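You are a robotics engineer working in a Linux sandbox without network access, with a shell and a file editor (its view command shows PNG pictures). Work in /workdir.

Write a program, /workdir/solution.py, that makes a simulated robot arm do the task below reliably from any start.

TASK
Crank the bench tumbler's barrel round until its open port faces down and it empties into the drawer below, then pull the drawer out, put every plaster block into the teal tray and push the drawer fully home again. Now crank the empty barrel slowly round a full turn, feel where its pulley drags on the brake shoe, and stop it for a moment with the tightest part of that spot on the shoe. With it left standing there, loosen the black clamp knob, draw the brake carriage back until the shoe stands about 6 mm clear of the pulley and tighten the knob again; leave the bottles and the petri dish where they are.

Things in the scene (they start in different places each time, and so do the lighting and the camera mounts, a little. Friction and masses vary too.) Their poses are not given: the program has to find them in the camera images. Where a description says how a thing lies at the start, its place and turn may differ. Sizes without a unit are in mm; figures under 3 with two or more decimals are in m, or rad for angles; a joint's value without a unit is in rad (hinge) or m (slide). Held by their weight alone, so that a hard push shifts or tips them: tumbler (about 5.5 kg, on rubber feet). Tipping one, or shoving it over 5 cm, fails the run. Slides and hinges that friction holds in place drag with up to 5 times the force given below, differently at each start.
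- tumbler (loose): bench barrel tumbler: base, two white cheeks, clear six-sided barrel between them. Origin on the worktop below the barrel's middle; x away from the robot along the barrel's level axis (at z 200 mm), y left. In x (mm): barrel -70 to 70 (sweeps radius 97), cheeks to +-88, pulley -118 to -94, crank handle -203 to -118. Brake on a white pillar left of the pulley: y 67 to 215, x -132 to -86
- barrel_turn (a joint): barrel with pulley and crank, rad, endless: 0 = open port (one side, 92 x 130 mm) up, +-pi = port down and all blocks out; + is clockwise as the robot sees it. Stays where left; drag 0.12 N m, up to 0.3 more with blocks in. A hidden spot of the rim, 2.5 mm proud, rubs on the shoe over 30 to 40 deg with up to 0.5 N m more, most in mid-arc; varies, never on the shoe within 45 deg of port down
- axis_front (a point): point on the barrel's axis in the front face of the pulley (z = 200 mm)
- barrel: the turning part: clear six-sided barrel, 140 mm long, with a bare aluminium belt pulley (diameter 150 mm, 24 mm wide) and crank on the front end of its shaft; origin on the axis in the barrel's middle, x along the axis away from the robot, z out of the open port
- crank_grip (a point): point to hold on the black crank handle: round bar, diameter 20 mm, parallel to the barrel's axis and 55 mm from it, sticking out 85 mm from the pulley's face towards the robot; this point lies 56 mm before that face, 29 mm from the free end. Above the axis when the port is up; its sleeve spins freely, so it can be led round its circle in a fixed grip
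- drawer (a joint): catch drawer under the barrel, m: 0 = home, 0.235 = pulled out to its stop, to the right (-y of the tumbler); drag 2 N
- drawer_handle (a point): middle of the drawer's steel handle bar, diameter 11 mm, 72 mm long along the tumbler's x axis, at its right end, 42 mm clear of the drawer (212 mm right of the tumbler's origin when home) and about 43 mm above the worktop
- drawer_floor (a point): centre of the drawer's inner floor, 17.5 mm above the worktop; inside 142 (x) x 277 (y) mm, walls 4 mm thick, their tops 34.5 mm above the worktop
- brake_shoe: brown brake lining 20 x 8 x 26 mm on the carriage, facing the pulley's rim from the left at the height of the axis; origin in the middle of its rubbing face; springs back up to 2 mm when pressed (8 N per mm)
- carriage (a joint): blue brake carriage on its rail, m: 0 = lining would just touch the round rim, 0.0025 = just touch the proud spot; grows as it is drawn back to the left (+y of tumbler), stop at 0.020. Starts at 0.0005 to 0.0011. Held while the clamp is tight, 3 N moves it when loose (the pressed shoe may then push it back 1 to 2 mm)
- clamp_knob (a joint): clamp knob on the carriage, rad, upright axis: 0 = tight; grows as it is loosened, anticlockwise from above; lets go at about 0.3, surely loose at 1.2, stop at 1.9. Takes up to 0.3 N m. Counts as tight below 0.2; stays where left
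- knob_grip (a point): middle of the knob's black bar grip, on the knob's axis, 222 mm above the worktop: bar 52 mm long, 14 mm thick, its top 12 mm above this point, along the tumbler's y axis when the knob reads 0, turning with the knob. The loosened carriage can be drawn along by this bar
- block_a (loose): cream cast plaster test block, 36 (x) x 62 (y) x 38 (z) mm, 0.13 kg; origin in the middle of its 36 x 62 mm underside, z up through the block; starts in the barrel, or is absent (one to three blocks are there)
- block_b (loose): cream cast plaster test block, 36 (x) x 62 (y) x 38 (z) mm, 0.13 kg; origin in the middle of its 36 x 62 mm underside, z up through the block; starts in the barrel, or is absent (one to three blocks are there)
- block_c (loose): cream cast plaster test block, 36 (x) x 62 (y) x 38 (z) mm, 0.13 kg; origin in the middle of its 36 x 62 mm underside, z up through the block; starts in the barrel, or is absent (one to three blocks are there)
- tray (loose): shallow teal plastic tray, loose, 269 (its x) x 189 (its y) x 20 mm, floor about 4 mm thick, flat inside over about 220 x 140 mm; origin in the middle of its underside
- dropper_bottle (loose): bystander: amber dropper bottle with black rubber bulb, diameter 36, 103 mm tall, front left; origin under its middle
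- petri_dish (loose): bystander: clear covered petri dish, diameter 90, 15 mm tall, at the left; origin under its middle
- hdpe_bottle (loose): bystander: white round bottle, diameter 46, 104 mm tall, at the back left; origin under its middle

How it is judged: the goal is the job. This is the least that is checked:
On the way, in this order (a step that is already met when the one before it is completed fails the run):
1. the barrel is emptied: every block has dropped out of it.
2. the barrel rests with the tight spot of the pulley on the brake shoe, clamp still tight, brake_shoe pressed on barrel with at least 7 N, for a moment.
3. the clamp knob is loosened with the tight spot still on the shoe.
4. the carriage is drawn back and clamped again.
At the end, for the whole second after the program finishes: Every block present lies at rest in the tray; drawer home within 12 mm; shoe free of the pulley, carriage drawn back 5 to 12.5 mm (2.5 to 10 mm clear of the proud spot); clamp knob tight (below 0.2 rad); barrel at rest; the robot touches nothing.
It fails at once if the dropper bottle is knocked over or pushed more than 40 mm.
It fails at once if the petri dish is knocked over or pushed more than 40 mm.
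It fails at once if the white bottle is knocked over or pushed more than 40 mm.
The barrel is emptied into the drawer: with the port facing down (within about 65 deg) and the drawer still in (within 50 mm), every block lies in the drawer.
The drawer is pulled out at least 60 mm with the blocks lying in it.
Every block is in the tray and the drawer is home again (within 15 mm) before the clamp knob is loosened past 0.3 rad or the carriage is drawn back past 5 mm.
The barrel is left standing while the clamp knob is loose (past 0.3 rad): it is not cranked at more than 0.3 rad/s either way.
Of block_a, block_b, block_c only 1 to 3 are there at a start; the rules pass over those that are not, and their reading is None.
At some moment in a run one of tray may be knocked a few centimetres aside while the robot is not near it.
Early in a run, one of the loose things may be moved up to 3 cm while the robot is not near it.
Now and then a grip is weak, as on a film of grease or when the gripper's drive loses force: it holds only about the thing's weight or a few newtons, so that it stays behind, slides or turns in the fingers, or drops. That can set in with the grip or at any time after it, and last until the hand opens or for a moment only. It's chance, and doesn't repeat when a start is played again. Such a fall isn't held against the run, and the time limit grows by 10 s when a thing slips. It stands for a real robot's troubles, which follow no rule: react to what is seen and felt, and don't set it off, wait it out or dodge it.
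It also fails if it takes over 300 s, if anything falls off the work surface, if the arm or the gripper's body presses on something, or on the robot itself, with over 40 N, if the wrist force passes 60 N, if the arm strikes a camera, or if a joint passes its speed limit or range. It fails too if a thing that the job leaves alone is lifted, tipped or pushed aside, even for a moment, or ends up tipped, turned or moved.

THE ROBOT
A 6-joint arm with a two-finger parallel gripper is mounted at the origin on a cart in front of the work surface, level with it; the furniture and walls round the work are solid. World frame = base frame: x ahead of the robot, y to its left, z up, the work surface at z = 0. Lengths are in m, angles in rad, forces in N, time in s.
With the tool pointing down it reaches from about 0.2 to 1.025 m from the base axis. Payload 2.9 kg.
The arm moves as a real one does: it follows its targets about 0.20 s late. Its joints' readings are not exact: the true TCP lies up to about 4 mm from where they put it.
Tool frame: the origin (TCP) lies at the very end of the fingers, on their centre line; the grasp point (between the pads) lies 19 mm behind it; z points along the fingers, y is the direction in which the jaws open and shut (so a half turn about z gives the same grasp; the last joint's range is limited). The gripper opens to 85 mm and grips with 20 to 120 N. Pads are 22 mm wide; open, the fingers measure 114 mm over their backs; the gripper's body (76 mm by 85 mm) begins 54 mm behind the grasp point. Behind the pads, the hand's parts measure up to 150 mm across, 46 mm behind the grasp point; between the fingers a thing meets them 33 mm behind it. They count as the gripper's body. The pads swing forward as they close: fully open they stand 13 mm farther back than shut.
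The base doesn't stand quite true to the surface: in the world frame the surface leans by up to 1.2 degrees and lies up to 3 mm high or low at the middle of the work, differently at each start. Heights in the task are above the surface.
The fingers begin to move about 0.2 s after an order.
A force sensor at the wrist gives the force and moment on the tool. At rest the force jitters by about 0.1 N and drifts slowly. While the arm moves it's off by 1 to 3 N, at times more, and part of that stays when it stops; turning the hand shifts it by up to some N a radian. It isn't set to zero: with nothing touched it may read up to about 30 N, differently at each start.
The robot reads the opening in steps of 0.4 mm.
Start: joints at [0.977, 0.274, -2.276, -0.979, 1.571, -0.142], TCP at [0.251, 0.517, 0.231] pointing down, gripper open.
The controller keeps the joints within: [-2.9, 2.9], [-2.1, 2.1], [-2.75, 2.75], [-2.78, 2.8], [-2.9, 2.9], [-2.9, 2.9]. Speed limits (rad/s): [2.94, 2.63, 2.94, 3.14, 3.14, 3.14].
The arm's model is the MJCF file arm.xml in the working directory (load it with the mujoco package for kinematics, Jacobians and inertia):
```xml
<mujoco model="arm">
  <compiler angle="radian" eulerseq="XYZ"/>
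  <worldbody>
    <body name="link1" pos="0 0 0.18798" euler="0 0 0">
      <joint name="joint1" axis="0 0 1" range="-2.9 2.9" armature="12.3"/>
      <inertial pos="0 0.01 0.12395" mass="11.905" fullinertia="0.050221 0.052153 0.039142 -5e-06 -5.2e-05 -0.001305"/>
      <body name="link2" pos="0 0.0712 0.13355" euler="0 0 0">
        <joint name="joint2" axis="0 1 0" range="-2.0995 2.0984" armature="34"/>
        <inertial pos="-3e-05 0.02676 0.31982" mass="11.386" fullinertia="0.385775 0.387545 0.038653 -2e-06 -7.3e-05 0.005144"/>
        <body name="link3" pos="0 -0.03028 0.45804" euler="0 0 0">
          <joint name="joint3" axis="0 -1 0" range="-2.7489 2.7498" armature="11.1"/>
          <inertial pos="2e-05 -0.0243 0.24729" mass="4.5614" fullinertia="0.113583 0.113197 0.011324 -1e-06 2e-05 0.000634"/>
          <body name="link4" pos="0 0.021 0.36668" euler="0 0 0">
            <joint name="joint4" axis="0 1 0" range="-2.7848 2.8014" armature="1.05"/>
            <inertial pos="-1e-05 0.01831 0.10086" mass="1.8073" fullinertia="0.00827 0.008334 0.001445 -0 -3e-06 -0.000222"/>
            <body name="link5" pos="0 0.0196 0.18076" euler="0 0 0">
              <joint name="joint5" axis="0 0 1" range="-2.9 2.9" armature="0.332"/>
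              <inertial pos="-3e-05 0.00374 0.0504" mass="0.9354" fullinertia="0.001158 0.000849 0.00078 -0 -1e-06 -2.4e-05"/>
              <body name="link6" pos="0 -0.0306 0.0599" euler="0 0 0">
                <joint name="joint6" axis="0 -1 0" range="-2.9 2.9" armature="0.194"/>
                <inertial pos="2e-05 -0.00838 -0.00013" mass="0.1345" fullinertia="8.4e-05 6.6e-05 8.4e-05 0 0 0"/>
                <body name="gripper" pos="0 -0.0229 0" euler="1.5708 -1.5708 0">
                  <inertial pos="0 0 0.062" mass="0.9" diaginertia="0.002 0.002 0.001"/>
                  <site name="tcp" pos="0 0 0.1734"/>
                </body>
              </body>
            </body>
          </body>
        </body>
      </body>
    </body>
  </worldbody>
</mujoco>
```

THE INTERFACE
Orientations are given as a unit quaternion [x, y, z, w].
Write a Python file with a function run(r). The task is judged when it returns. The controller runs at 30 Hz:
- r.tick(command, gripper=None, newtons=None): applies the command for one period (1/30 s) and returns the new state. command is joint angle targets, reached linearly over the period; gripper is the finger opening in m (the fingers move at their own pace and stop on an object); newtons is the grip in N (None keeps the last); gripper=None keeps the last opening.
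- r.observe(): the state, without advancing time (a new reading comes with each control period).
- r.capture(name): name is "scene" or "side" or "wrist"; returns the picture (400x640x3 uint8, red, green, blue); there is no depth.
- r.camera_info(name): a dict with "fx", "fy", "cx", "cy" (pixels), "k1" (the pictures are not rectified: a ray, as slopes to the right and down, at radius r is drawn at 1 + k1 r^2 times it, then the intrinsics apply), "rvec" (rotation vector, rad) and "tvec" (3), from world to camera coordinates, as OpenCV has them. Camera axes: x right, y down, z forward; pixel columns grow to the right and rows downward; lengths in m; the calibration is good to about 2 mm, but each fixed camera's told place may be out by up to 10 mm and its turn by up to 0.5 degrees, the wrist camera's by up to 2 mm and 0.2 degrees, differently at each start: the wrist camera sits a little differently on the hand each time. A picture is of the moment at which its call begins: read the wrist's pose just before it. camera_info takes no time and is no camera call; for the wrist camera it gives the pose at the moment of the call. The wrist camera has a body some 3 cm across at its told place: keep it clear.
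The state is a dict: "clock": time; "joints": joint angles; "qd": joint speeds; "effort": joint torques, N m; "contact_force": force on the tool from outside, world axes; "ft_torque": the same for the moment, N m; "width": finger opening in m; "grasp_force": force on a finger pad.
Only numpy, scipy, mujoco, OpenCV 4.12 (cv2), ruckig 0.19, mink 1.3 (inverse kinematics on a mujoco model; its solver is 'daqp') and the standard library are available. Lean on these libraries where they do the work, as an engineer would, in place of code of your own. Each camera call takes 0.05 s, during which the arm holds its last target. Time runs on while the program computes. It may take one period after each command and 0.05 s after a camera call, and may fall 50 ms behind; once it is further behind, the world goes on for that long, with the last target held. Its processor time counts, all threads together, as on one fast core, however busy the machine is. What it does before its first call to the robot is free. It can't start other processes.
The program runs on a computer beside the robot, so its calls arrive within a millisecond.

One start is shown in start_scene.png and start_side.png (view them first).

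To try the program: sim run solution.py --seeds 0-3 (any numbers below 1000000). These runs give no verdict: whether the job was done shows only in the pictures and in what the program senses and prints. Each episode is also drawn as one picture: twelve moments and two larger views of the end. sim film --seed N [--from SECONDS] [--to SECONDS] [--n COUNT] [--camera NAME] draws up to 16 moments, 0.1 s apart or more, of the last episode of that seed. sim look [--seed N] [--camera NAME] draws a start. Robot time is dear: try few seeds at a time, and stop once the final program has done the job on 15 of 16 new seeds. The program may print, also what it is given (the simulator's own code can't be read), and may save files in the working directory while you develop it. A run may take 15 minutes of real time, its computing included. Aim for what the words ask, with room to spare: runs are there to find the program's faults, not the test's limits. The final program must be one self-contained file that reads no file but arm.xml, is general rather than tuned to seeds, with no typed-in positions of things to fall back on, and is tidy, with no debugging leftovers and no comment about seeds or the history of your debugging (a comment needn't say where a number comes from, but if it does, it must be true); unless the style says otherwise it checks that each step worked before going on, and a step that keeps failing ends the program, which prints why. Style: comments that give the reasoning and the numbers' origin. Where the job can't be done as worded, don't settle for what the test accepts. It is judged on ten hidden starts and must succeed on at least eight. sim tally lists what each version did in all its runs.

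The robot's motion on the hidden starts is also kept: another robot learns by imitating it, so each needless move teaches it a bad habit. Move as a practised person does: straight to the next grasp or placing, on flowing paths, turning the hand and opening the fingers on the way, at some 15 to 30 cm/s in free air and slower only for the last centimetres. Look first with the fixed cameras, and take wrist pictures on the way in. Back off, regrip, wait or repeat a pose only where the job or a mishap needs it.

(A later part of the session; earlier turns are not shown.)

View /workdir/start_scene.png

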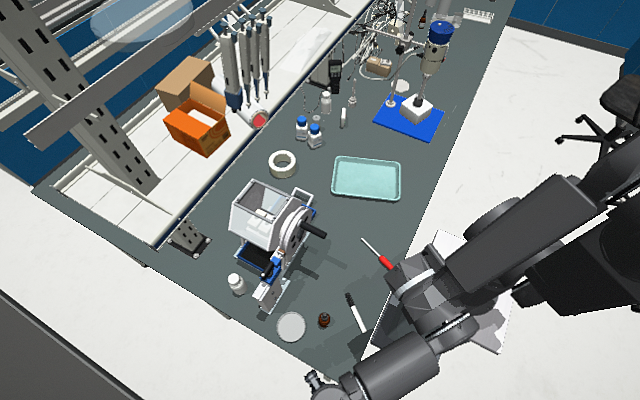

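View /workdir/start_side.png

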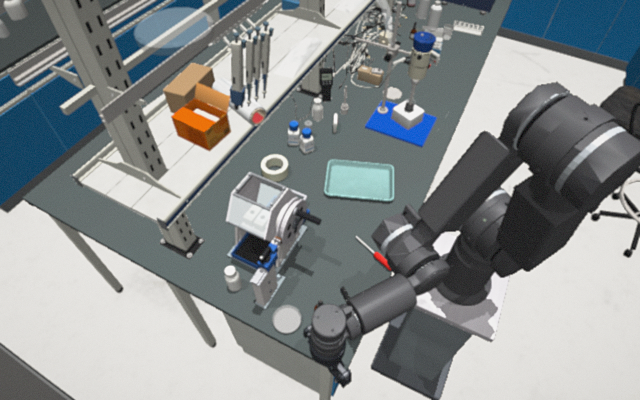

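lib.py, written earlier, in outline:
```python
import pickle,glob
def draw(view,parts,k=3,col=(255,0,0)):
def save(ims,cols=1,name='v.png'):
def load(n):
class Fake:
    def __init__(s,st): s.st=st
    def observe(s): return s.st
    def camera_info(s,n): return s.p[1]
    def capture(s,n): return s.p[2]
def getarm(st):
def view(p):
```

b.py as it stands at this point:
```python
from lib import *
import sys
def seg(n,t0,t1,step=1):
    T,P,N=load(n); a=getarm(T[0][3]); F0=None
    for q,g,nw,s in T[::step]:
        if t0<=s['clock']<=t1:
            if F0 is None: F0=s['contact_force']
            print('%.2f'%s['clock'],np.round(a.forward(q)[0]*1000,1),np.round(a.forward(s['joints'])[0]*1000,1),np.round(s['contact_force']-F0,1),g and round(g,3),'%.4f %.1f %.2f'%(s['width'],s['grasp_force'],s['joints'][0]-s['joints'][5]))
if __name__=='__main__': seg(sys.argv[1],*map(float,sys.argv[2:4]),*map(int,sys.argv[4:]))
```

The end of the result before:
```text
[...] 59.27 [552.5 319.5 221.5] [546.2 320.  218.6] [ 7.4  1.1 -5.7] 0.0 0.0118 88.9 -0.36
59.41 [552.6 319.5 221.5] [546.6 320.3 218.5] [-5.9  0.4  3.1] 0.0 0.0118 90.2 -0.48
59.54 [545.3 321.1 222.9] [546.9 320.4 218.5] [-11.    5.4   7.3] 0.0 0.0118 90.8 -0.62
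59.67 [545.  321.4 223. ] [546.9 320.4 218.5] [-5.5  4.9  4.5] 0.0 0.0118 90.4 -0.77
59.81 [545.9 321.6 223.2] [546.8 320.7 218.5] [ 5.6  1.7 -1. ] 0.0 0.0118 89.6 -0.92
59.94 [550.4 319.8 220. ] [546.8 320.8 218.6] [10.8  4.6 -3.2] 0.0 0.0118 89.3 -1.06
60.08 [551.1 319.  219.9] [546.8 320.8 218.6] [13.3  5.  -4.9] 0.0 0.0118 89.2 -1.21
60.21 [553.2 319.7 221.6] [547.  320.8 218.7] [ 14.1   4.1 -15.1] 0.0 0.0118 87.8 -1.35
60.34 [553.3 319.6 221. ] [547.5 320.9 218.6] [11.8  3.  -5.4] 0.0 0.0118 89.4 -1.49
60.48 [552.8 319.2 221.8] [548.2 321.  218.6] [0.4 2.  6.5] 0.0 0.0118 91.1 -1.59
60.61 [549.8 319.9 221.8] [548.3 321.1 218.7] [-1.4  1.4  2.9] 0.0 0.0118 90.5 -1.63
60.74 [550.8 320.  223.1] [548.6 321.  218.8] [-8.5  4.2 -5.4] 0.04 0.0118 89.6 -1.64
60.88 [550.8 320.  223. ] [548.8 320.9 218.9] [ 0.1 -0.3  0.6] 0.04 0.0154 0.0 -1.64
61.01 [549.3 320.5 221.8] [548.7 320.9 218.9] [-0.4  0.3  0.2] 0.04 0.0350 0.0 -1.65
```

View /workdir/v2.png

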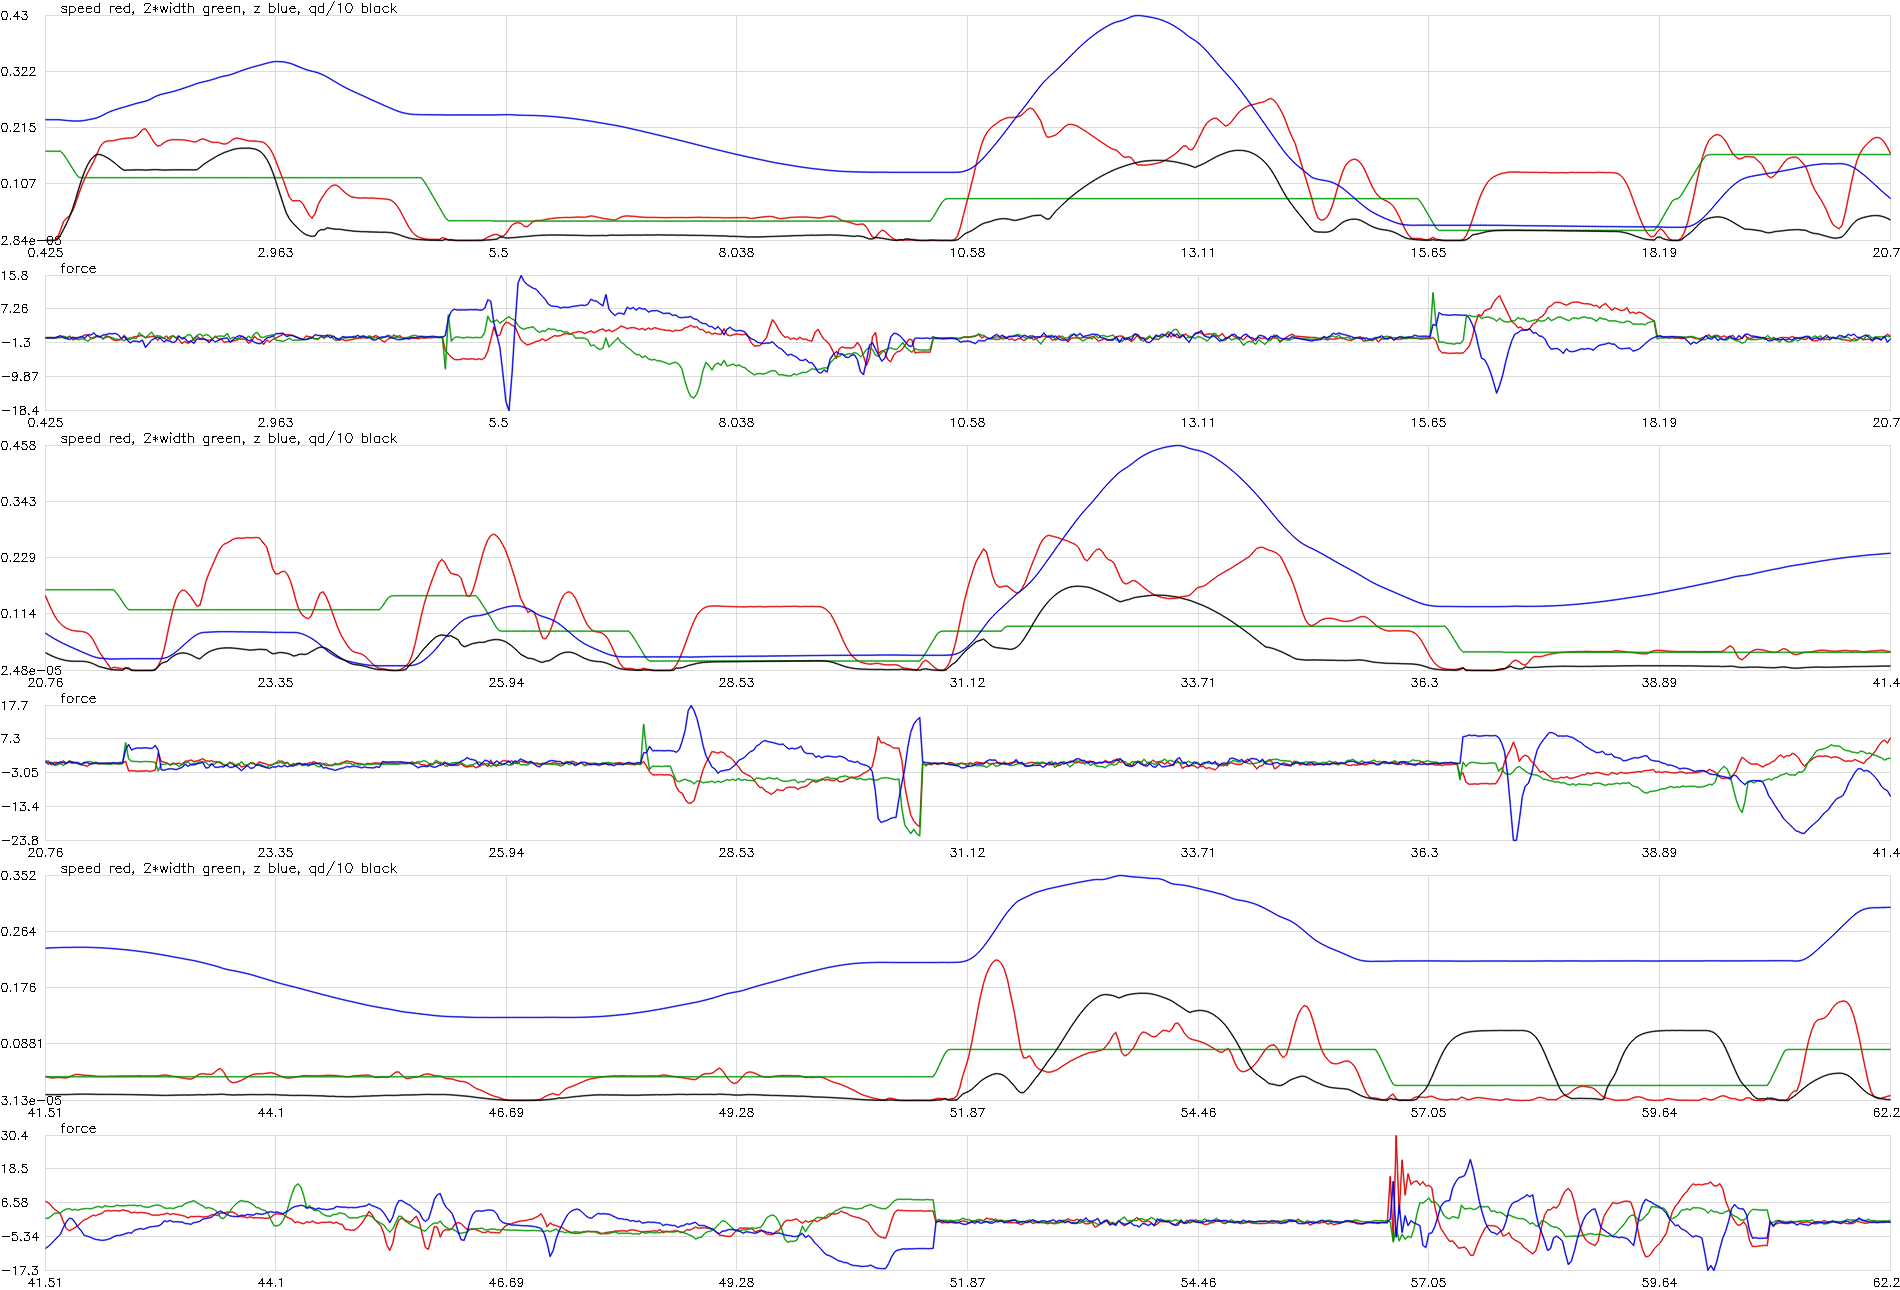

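```bash
cd /workdir && cat > c.py <<'E'
from lib import *
for s in range(16):
    d=pickle.load(open(f'data/g{s}.pkl','rb'))
    if s==0: print(type(d), list(d)[:4] if isinstance(d,dict) else len(d))
    V=[View(*( (d[n][1],d[n][0]) if isinstance(d[n][0],dict) else d[n])) for n in ('scene','side')]
    j=Job.__new__(Job); j.home=locate_tumbler(V); j.tray=locate_tray(V)
    rim = j.tray(TRAY_RIM); rim = rim[cv2.convexHull(rim[:, :2].astype(np.float32), returnPoints=False)[:, 0]]
    rim = j.home.local(np.linspace(rim, np.roll(rim, 1, axis=0), 30).reshape(-1, 3))
    print(s,j.home.p[[0,1,5]],j.tray.p[[0,1,5]],(-0.167 - rim[np.abs(rim[:, 0]) < 0.083, 1]).min(initial=1).round(3), rim[:,0].max().round(3))
E
python3 c.py
cat > d.py <<'E'
from lib import *
T,P,N=load('r1'); v=view(P[13]); V=[view(P[0]),view(P[1])]; t=locate_tray(V); print(t.p, v.focal)
t2=measure_tray([v],t,lambda:0,0.01); print(t2.p)
b,m=fit_block([v],Block(np.array([.4563,-.2398,.028]),turn(.07*Z)@turn(np.pi*Z)),False,lambda:0); print(b.centre,b.R[2],m)
v2=view(P[12]); a=getarm(0); p,R=a.forward(P[12][3]['joints'])
b2,m=fit_block([v2],Block(p+[0,0,.012],turn(heading_of(R)*Z)),False,lambda:0); print(R.T@(b2.centre-p),b2.R[2],m)
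save([draw(v,[(0,b(Block.SHAPE)),(0,b(Block.DOT)),(0,t2(TRAY_RIM))],2),draw(v2,[(0,b2(Block.SHAPE)),(0,b2(Block.DOT))],2),np.repeat(cv2.resize(v.cue('plaster'),None,fx=2,fy=2)[...,None]*1.8,3,2).astype(np.uint8),np.repeat(cv2.resize(v2.cue('plaster'),None,fx=2,fy=2)[...,None]*1.8,3,2).astype(np.uint8)],2)
E
python3 d.py
```

View /workdir/v.png

```text
<class 'dict'> ['s', 'scene_i', 'scene', 'side_i']
[ 0.4625 -0.2325  0.      0.      0.      2.9005] [369.1972 369.1972]
[ 0.4566 -0.2404  0.0028  0.      0.      2.8673]
[ 0.4535 -0.2397  0.0228] [0.0426 0.0047 0.9991] 1.011820723347872
[-0.0037  0.0002 -0.0025] [-0.0182  0.003   0.9998] 1.012416653561216
Traceback (most recent call last):
  File "/workdir/c.py", line 5, in <module>
    V=[View(*( (d[n][1],d[n][0]) if isinstance(d[n][0],dict) else d[n])) for n in ('scene','side')]
       ~~~~^^^^^^^^^^^^^^^^^^^^^^^^^^^^^^^^^^^^^^^^^^^^^^^^^^^^^^^^^^^^^
TypeError: View.__init__() takes 3 positional arguments but 401 were given
```

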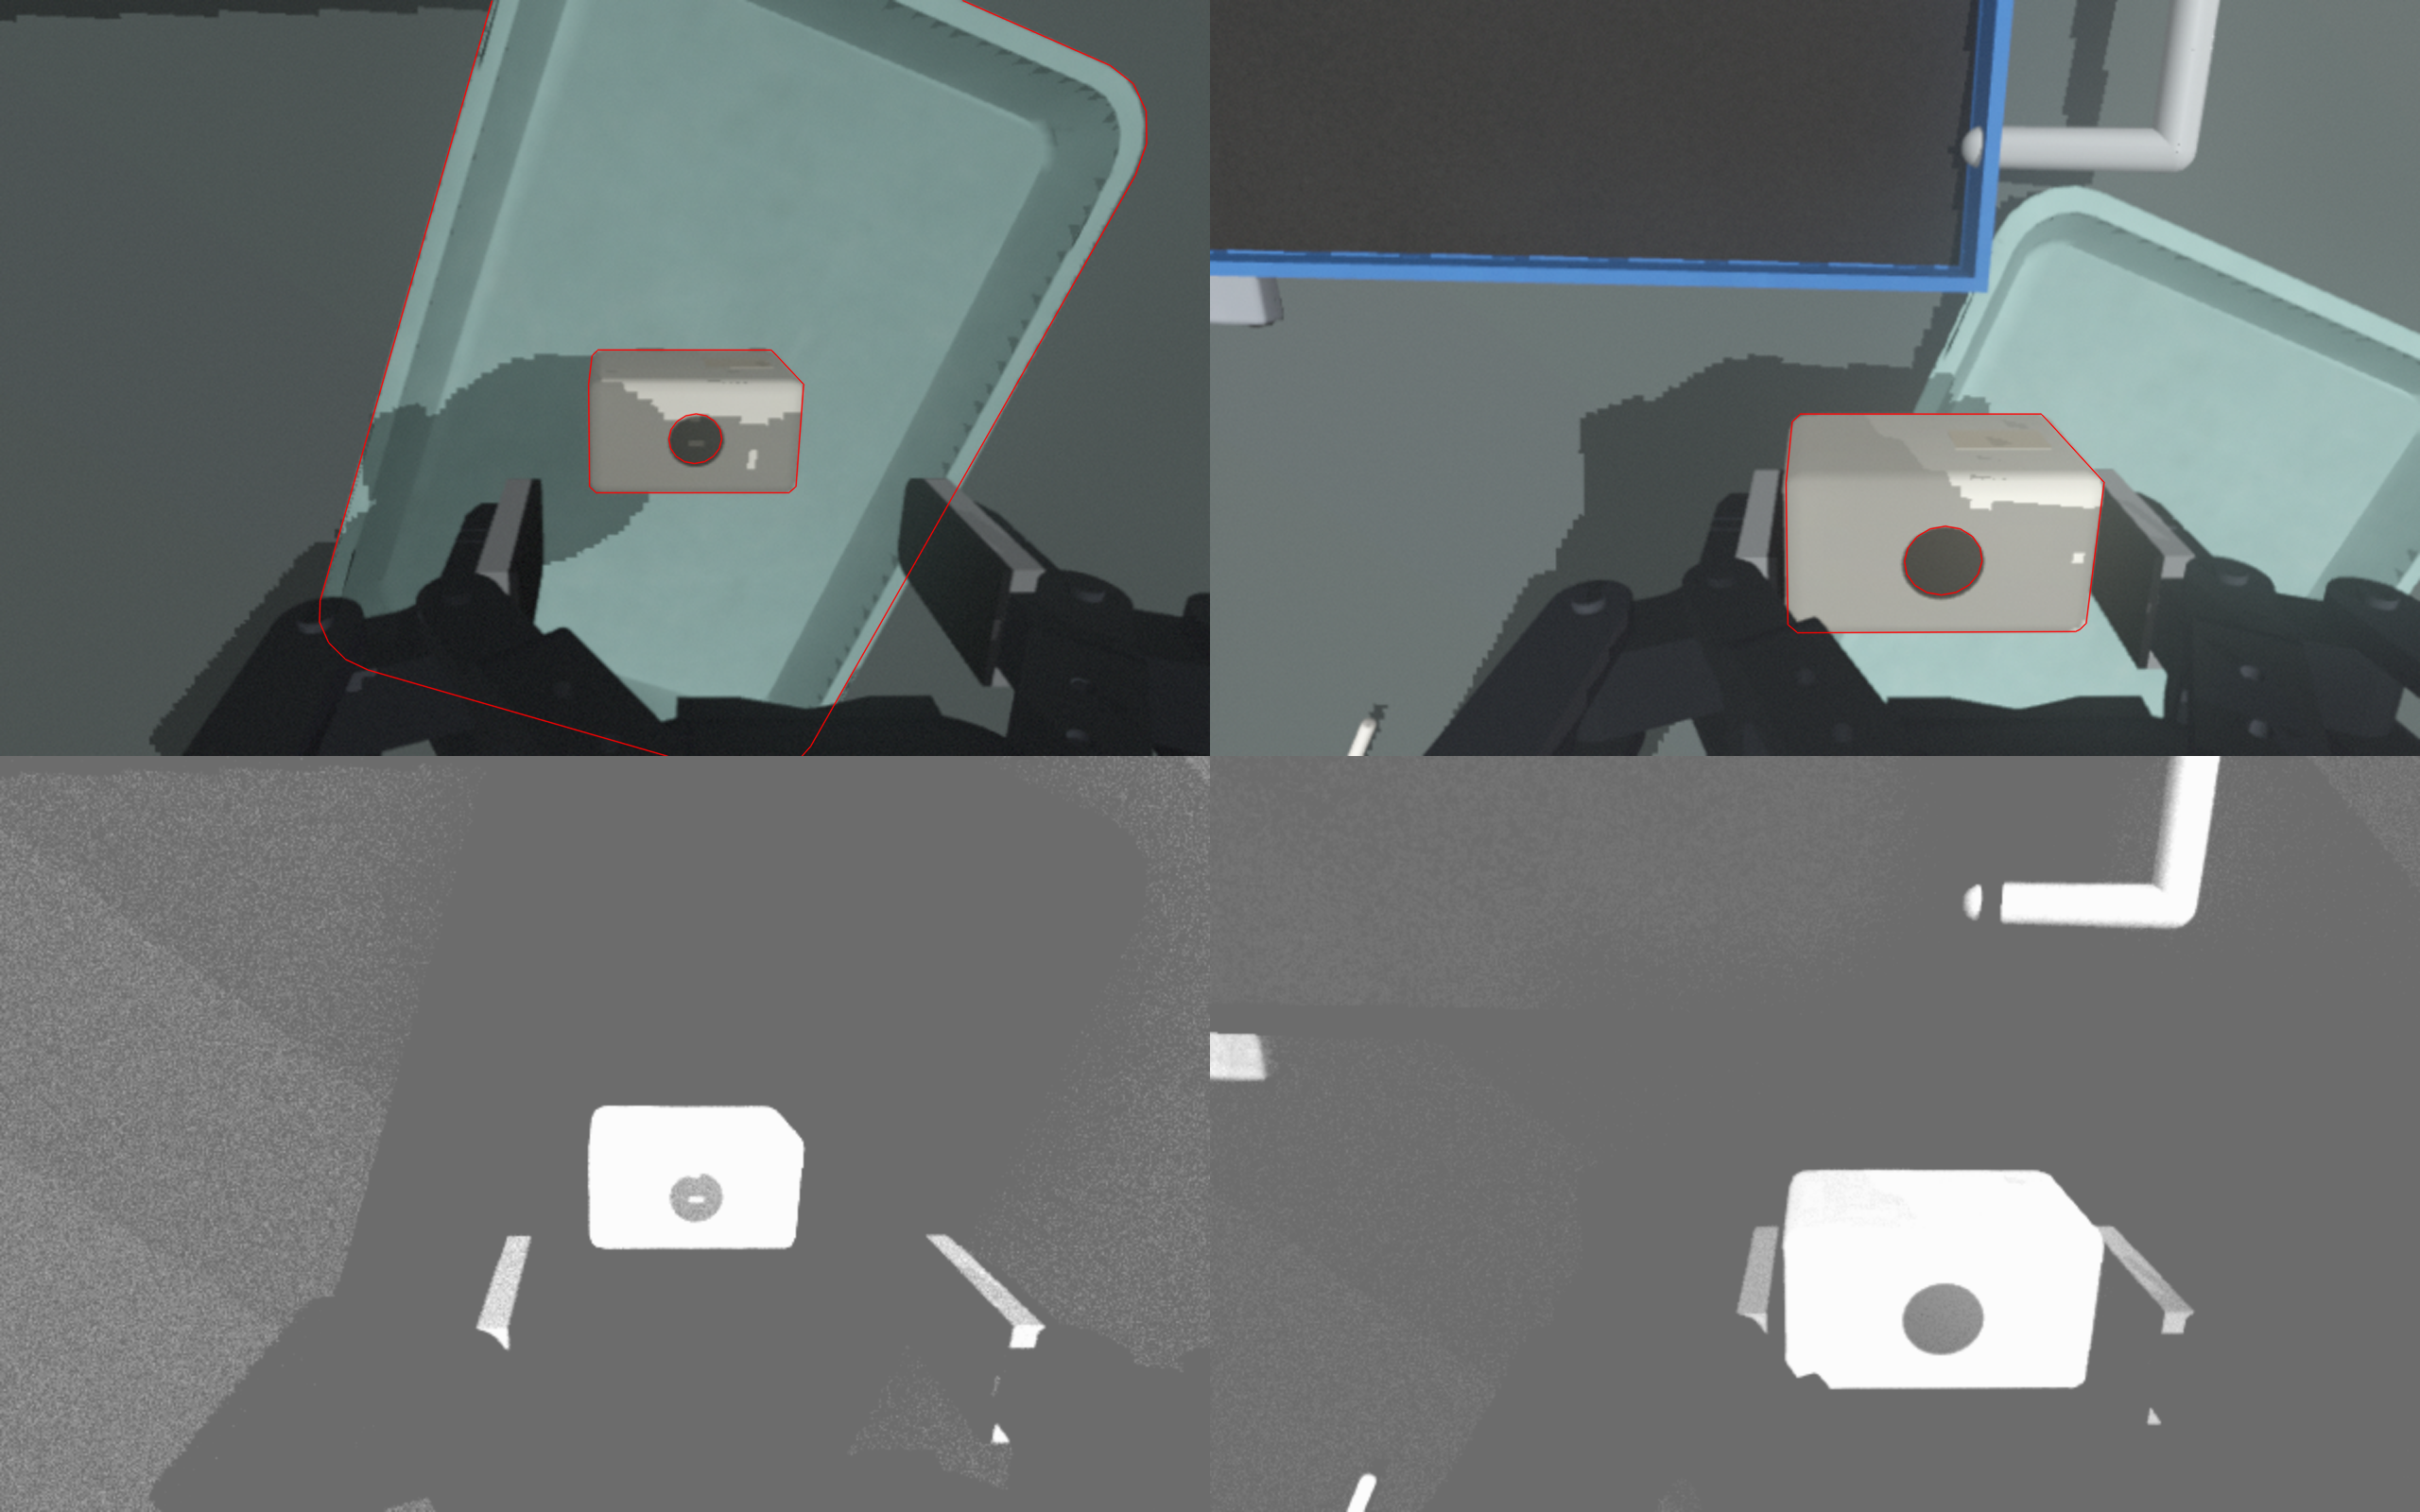

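```bash
cd /workdir && sed -i "s/V=\[View.*/V=[View(d[n],d[n+'_i']) for n in ('scene','side')]/" c.py && python3 c.py
cat > d.py <<'E'
from lib import *
for n in ('r1','r2'):
  T,P,N=load(n); v=view(P[13]); V=[view(P[0]),view(P[1])]; t=locate_tray(V); a=getarm(0)
  F=locate_tumbler(V); F,_=measure_front(view(P[2]),F,True,lambda:0); F,_=measure_front(view(P[3]),F,True,lambda:0); print(F.p)
  H=measure_drawer(view(P[5]),F,0,lambda:0); print(H.p); D=measure_drawer(view(P[9]),H,.2,lambda:0); print(D.p)
  j=Job.__new__(Job); j.drawer=D; j.home=H; B=find_blocks([view(P[8]),view(P[9])],j.drawer_places(),lambda:0); print('flat',B[0].centre)
  for vs in ([8],[9],[8,9]): b,m=fit_block([view(P[i]) for i in vs],B[0],False,lambda:0); print(vs,b.centre,b.R[2],m)
  t2=measure_tray([v],t,lambda:0,0.01); print('tray',t2.p,j.ground(t2.origin))
  v2=view(P[12]); p,R=a.forward(P[12][3]['joints'])
  b2,m=fit_block([v2],Block(p+[0,0,.012],turn(heading_of(R)*Z)),False,lambda:0); print('in hand',R.T@(b2.centre-p),b2.R[2],m)
E
python3 d.py; python3 b.py r2 21.5 22.5 1; python3 b.py r1 21.8 22.3 1
```

```text
<class 'dict'> ['s', 'scene_i', 'scene', 'side_i']
0 [ 0.566   0.17   -0.0349] [ 0.4545 -0.2919  2.9613] 0.206 0.048
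1 [0.622  0.166  0.0698] [ 0.4625 -0.2325  2.9005] 0.154 -0.036
2 [0.66  0.164 0.   ] [ 0.3828 -0.2973  0.0151] 1.0 -0.142
3 [0.602 0.16  0.   ] [ 0.3667 -0.2575  1.6169] 1.0 -0.136
4 [ 0.614   0.17   -0.0698] [ 0.4789 -0.3037  2.025 ] 0.164 0.039
5 [ 0.608   0.054  -0.0349] [ 0.4241 -0.2353  2.9172] 0.051 -0.028
6 [0.626 0.048 0.   ] [ 0.4253 -0.2982 -0.0159] 0.087 -0.065
7 [ 0.6     0.062  -0.0349] [ 0.4151 -0.2573  1.8782] 0.138 -0.046
8 [0.608  0.062  0.1047] [ 0.4102 -0.2998  2.6639] 0.161 -0.079
9 [0.632  0.156  0.0698] [ 0.3929 -0.172   1.0149] 1.0 -0.115
10 [ 0.598   0.058  -0.0349] [ 0.3838 -0.2929  1.2517] 0.092 -0.079
11 [ 0.634   0.056  -0.0349] [ 0.4446 -0.2736  2.0478] 0.146 -0.038
12 [ 0.644   0.16   -0.0349] [ 0.3937 -0.2441  2.5137] 0.24 -0.081
13 [0.554  0.188  0.0698] [ 0.4159 -0.2751  0.5638] 0.167 -0.015
14 [0.59   0.106  0.0698] [ 0.3837 -0.3053  1.3715] 1.0 -0.113
15 [ 0.586   0.136  -0.0698] [ 0.3576 -0.1991  0.0272] 0.087 -0.064
[ 0.6174  0.165  -0.0015 -0.0077  0.0147  0.0812]
[ 0.6191  0.1669 -0.0001 -0.0077  0.0147  0.0865]
[ 0.6342 -0.0019 -0.0001 -0.0077  0.0147  0.088 ]
flat [ 0.6397 -0.048   0.0367]
[8] [ 0.6383 -0.0462  0.0321] [-0.0201  0.003   0.9998] 1.0269169277300696
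[9] [ 0.6381 -0.0474  0.0325] [-0.0224 -0.0124  0.9997] 1.0738633770548665
[8, 9] [ 0.6387 -0.0474  0.0341] [-0.0278  0.0032  0.9996] 0.8686910819282653
tray [ 0.4566 -0.2404  0.0028  0.      0.      2.8673] [ 0.4567 -0.2404  0.0054]
in hand [-0.0037  0.0002 -0.0025] [-0.0182  0.003   0.9998] 1.012416653561216
[ 0.6499  0.1593  0.0008  0.0115 -0.0022 -0.0564]
[ 0.651   0.156   0.0022  0.0115 -0.0022 -0.0537]
[ 0.6398 -0.073  -0.0007  0.0115 -0.0022 -0.0517]
flat [ 0.6767 -0.1384  0.0351]
[8] [ 0.6771 -0.1378  0.034 ] [0.0084 0.0296 0.9995] 1.1028690346614338
[9] [ 0.6766 -0.138   0.0355] [0.0193 0.0308 0.9993] 1.1475471534606074
[8, 9] [ 0.6769 -0.1376  0.0335] [0.0195 0.0287 0.9994] 0.9808129728560283
tray [ 0.3715 -0.3194 -0.004   0.      0.      0.0178] [ 0.3715 -0.3194 -0.0039]
in hand [-0.0008  0.001  -0.012 ] [-0.0396  0.0025  0.9992] 0.7470118132208855
21.52 [ 676.5 -138.5   22. ] [ 676.7 -138.5   23.3] [0. 0. 0.] 0.0 0.0821 0.0 -0.04
21.56 [ 676.5 -138.5   22.1] [ 676.8 -138.5   23.5] [ 0.  -0.1 -0.1] 0.0 0.0785 0.0 -0.04
21.59 [ 676.6 -138.5   22.1] [ 676.9 -138.6   23.6] [-0.  -0.2  0.1] 0.0 0.0743 0.0 -0.04
21.62 [ 676.6 -138.5   22.3] [ 677.  -138.6   23.7] [ 0.1 -0.1  0. ] 0.0 0.0696 0.0 -0.04
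21.66 [ 676.7 -138.5   22.4] [ 677.1 -138.6   23.7] [0.7 6.4 4. ] 0.0 0.0650 2.3 -0.04
21.69 [ 676.6 -138.8   22.5] [ 677.3 -138.7   23.9] [-2.3  1.4  5.6] 0.0 0.0618 23.2 -0.04
21.73 [ 676.8 -138.5   22.8] [ 677.4 -138.7   24. ] [-2.2  0.7  3.9] 0.0 0.0618 23.1 -0.04
21.76 [ 676.8 -138.5   22.7] [ 677.4 -138.7   24. ] [-2.3  0.6  4.3] 0.0 0.0618 23.3 -0.04
21.79 [ 677.2 -138.7   25.1] [ 677.4 -138.7   24. ] [-2.4  0.6  4.5] 0.0 0.0618 23.3 -0.04
21.82 [ 675.5 -138.1   27.4] [ 677.4 -138.7   24. ] [-2.3  0.5  4.5] 0.0 0.0618 23.3 -0.04
21.86 [ 673.6 -137.5   26.5] [ 677.4 -138.7   24. ] [-2.3  0.6  4.5] 0.0 0.0618 23.3 -0.04
21.89 [ 673.9 -137.6   27.5] [ 677.4 -138.7   24. ] [-2.2  0.6  4.6] 0.0 0.0618 23.3 -0.04
21.93 [ 674.4 -137.8   29.1] [ 677.3 -138.7   24. ] [-2.4  0.5  4.4] 0.0 0.0618 23.3 -0.04
21.96 [ 674.9 -137.9   31.8] [ 677.4 -138.7   24. ] [-2.3  0.5  4.4] 0.0 0.0618 23.3 -0.04
21.99 [ 675.2 -138.    35.6] [ 677.4 -138.7   24. ] [-2.   0.3  5.3] 0.0 0.0618 23.3 -0.04
22.02 [ 675.5 -138.1   39.8] [ 677.2 -138.7   24. ] [ 3.2 -2.3  3.8] 0.0 0.0618 23.2 -0.04
22.06 [ 675.9 -138.2   44.3] [ 676.8 -138.5   24.1] [ 0.7 -0.2 -2.2] 0.0 0.0618 24.2 -0.04
22.09 [ 676.2 -138.3   49.1] [ 676.2 -138.3   25. ] [ 0.4 -0.3 -2.3] 0.0 0.0618 24.3 -0.04
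22.12 [ 676.2 -139.2   53.8] [ 675.7 -138.2   26.8] [ 0.2 -0.  -2. ] 0.0 0.0618 24.3 -0.04
22.16 [ 675.1 -143.1   58.2] [ 675.4 -138.1   29.7] [-0.5 -0.3 -1.9] 0.0 0.0618 24.3 -0.04
22.19 [ 674.6 -142.9   62.5] [ 675.3 -138.1   33.5] [-0.1  0.1 -1.9] 0.0 0.0618 24.3 -0.04
22.23 [ 673.7 -142.6   66.4] [ 675.4 -138.1   38.1] [-0.  -0.3 -2.1] 0.0 0.0618 24.3 -0.04
22.26 [ 672.4 -142.4   69.9] [ 675.6 -138.2   43.2] [ 0.1 -0.9 -1.8] 0.0 0.0618 24.3 -0.04
22.29 [ 670.2 -143.1   72.7] [ 675.9 -138.2   48.6] [-0.3 -0.4 -1.5] 0.0 0.0618 24.3 -0.04
22.32 [ 668.7 -145.6   76.5] [ 676.1 -138.4   54. ] [ 0.7  0.2 -0.5] 0.0 0.0618 24.3 -0.04
22.36 [ 664.7 -148.1   77.8] [ 676.1 -138.8   59.4] [ 0.8  0.5 -1.1] 0.0 0.0618 24.3 -0.04
22.39 [ 659.9 -151.2   78.6] [ 675.7 -139.6   64.4] [ 1.1 -0.3 -0.6] 0.0 0.0618 24.3 -0.04
22.43 [ 654.5 -154.8   79. ] [ 674.8 -140.9   69. ] [ 0.6  0.  -0.7] 0.0 0.0618 24.3 -0.04
22.46 [ 648.5 -158.9   79.4] [ 673.3 -142.6   72.9] [ 0.8  0.1 -0.3] 0.0 0.0618 24.3 -0.04
22.49 [ 642.1 -163.5   79.8] [ 670.7 -144.6   75.8] [ 1.1  0.5 -0.1] 0.0 0.0618 24.3 -0.04
21.82 [636.  -47.3  42.5] [640.3 -48.1  25.6] [0. 0. 0.] 0.0 0.0618 24.2 0.11
21.85 [636.5 -47.3  47.2] [639.9 -48.   25.9] [-0.  -0.2 -0.3] 0.0 0.0618 24.2 0.11
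21.88 [638.5 -47.6  50.5] [639.2 -47.9  26.9] [-0.5 -0.4 -1.2] 0.0 0.0618 24.2 0.11
21.92 [639.1 -48.4  54.9] [638.5 -47.7  28.8] [-1.1 -0.3 -1.2] 0.0 0.0614 32.1 0.11
21.95 [638.7 -52.6  59.6] [637.9 -47.6  31.8] [-0.5 -0.1 -1.7] 0.0 0.0614 32.1 0.11
21.98 [638.1 -52.8  64. ] [637.7 -47.6  35.7] [-0.8 -0.5 -1. ] 0.0 0.0618 14.7 0.11
22.02 [637.  -53.6  68.3] [637.8 -47.6  40.3] [-1.  -0.1 -0.8] 0.0 0.0618 11.4 0.11
22.05 [635.4 -54.9  72. ] [638.2 -47.7  45.3] [-0.1 -0.5 -0.2] 0.0 0.0618 10.2 0.11
22.08 [633.5 -56.2  75.1] [638.7 -47.8  50.6] [-0.3 -0.1 -0.6] 0.0 0.0614 33.0 0.11
22.12 [630.  -59.7  77.5] [639.1 -47.9  55.9] [ 0.2  0.7 -0.9] 0.0 0.0614 33.0 0.11
22.15 [627.9 -64.2  80.7] [639.4 -48.2  61. ] [ 0.4  0.5 -0.3] 0.0 0.0614 33.0 0.11
22.18 [623.8 -68.5  81.6] [639.3 -48.9  65.9] [ 0.2  0.8 -0.1] 0.0 0.0614 33.0 0.11
22.22 [619.6 -72.2  82.3] [638.6 -50.1  70.3] [0.9 0.9 0.5] 0.0 0.0614 33.0 0.11
22.25 [616.2 -74.2  83.3] [637.3 -52.2  74.2] [1.1 0.7 0.5] 0.0 0.0614 33.0 0.11
22.28 [611.  -79.5  83.7] [635.2 -54.9  77.4] [0.8 0.6 1.4] 0.0 0.0614 33.0 0.11
```

```bash
cd /workdir && cat > e.py <<'E'
from lib import *
ims=[]
xs=np.arange(1.0,0.1,-.0015); ys=np.arange(.45,-.75,-.0015)
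G=np.stack(np.broadcast_arrays(xs[:,None],ys[None],0.015),-1)
for s in (5,7,11,13,4,15):
    d=pickle.load(open(f'data/g{s}.pkl','rb')); V=[View(d[n],d[n+'_i']) for n in ('scene','side')]
    im=sample(V[1].image,V[1].project(G)); F=locate_tumbler(V)
    px=lambda P:np.c_[(.45-P[:,1])/.0015,(1-P[:,0])/.0015].astype(np.int32)
    for t in (0,.14): cv2.polylines(im,[cv2.convexHull(px(F(DRAWER_OUTLINE-t*Y)))],True,(255,0,0))
    cv2.circle(im,(300,667),int(.44/.0015),(255,255,0)); cv2.putText(im,str(s),(5,20),0,.7,(255,255,0)); ims.append(im)
save(ims,3)
E
python3 e.py
```

View /workdir/v.png

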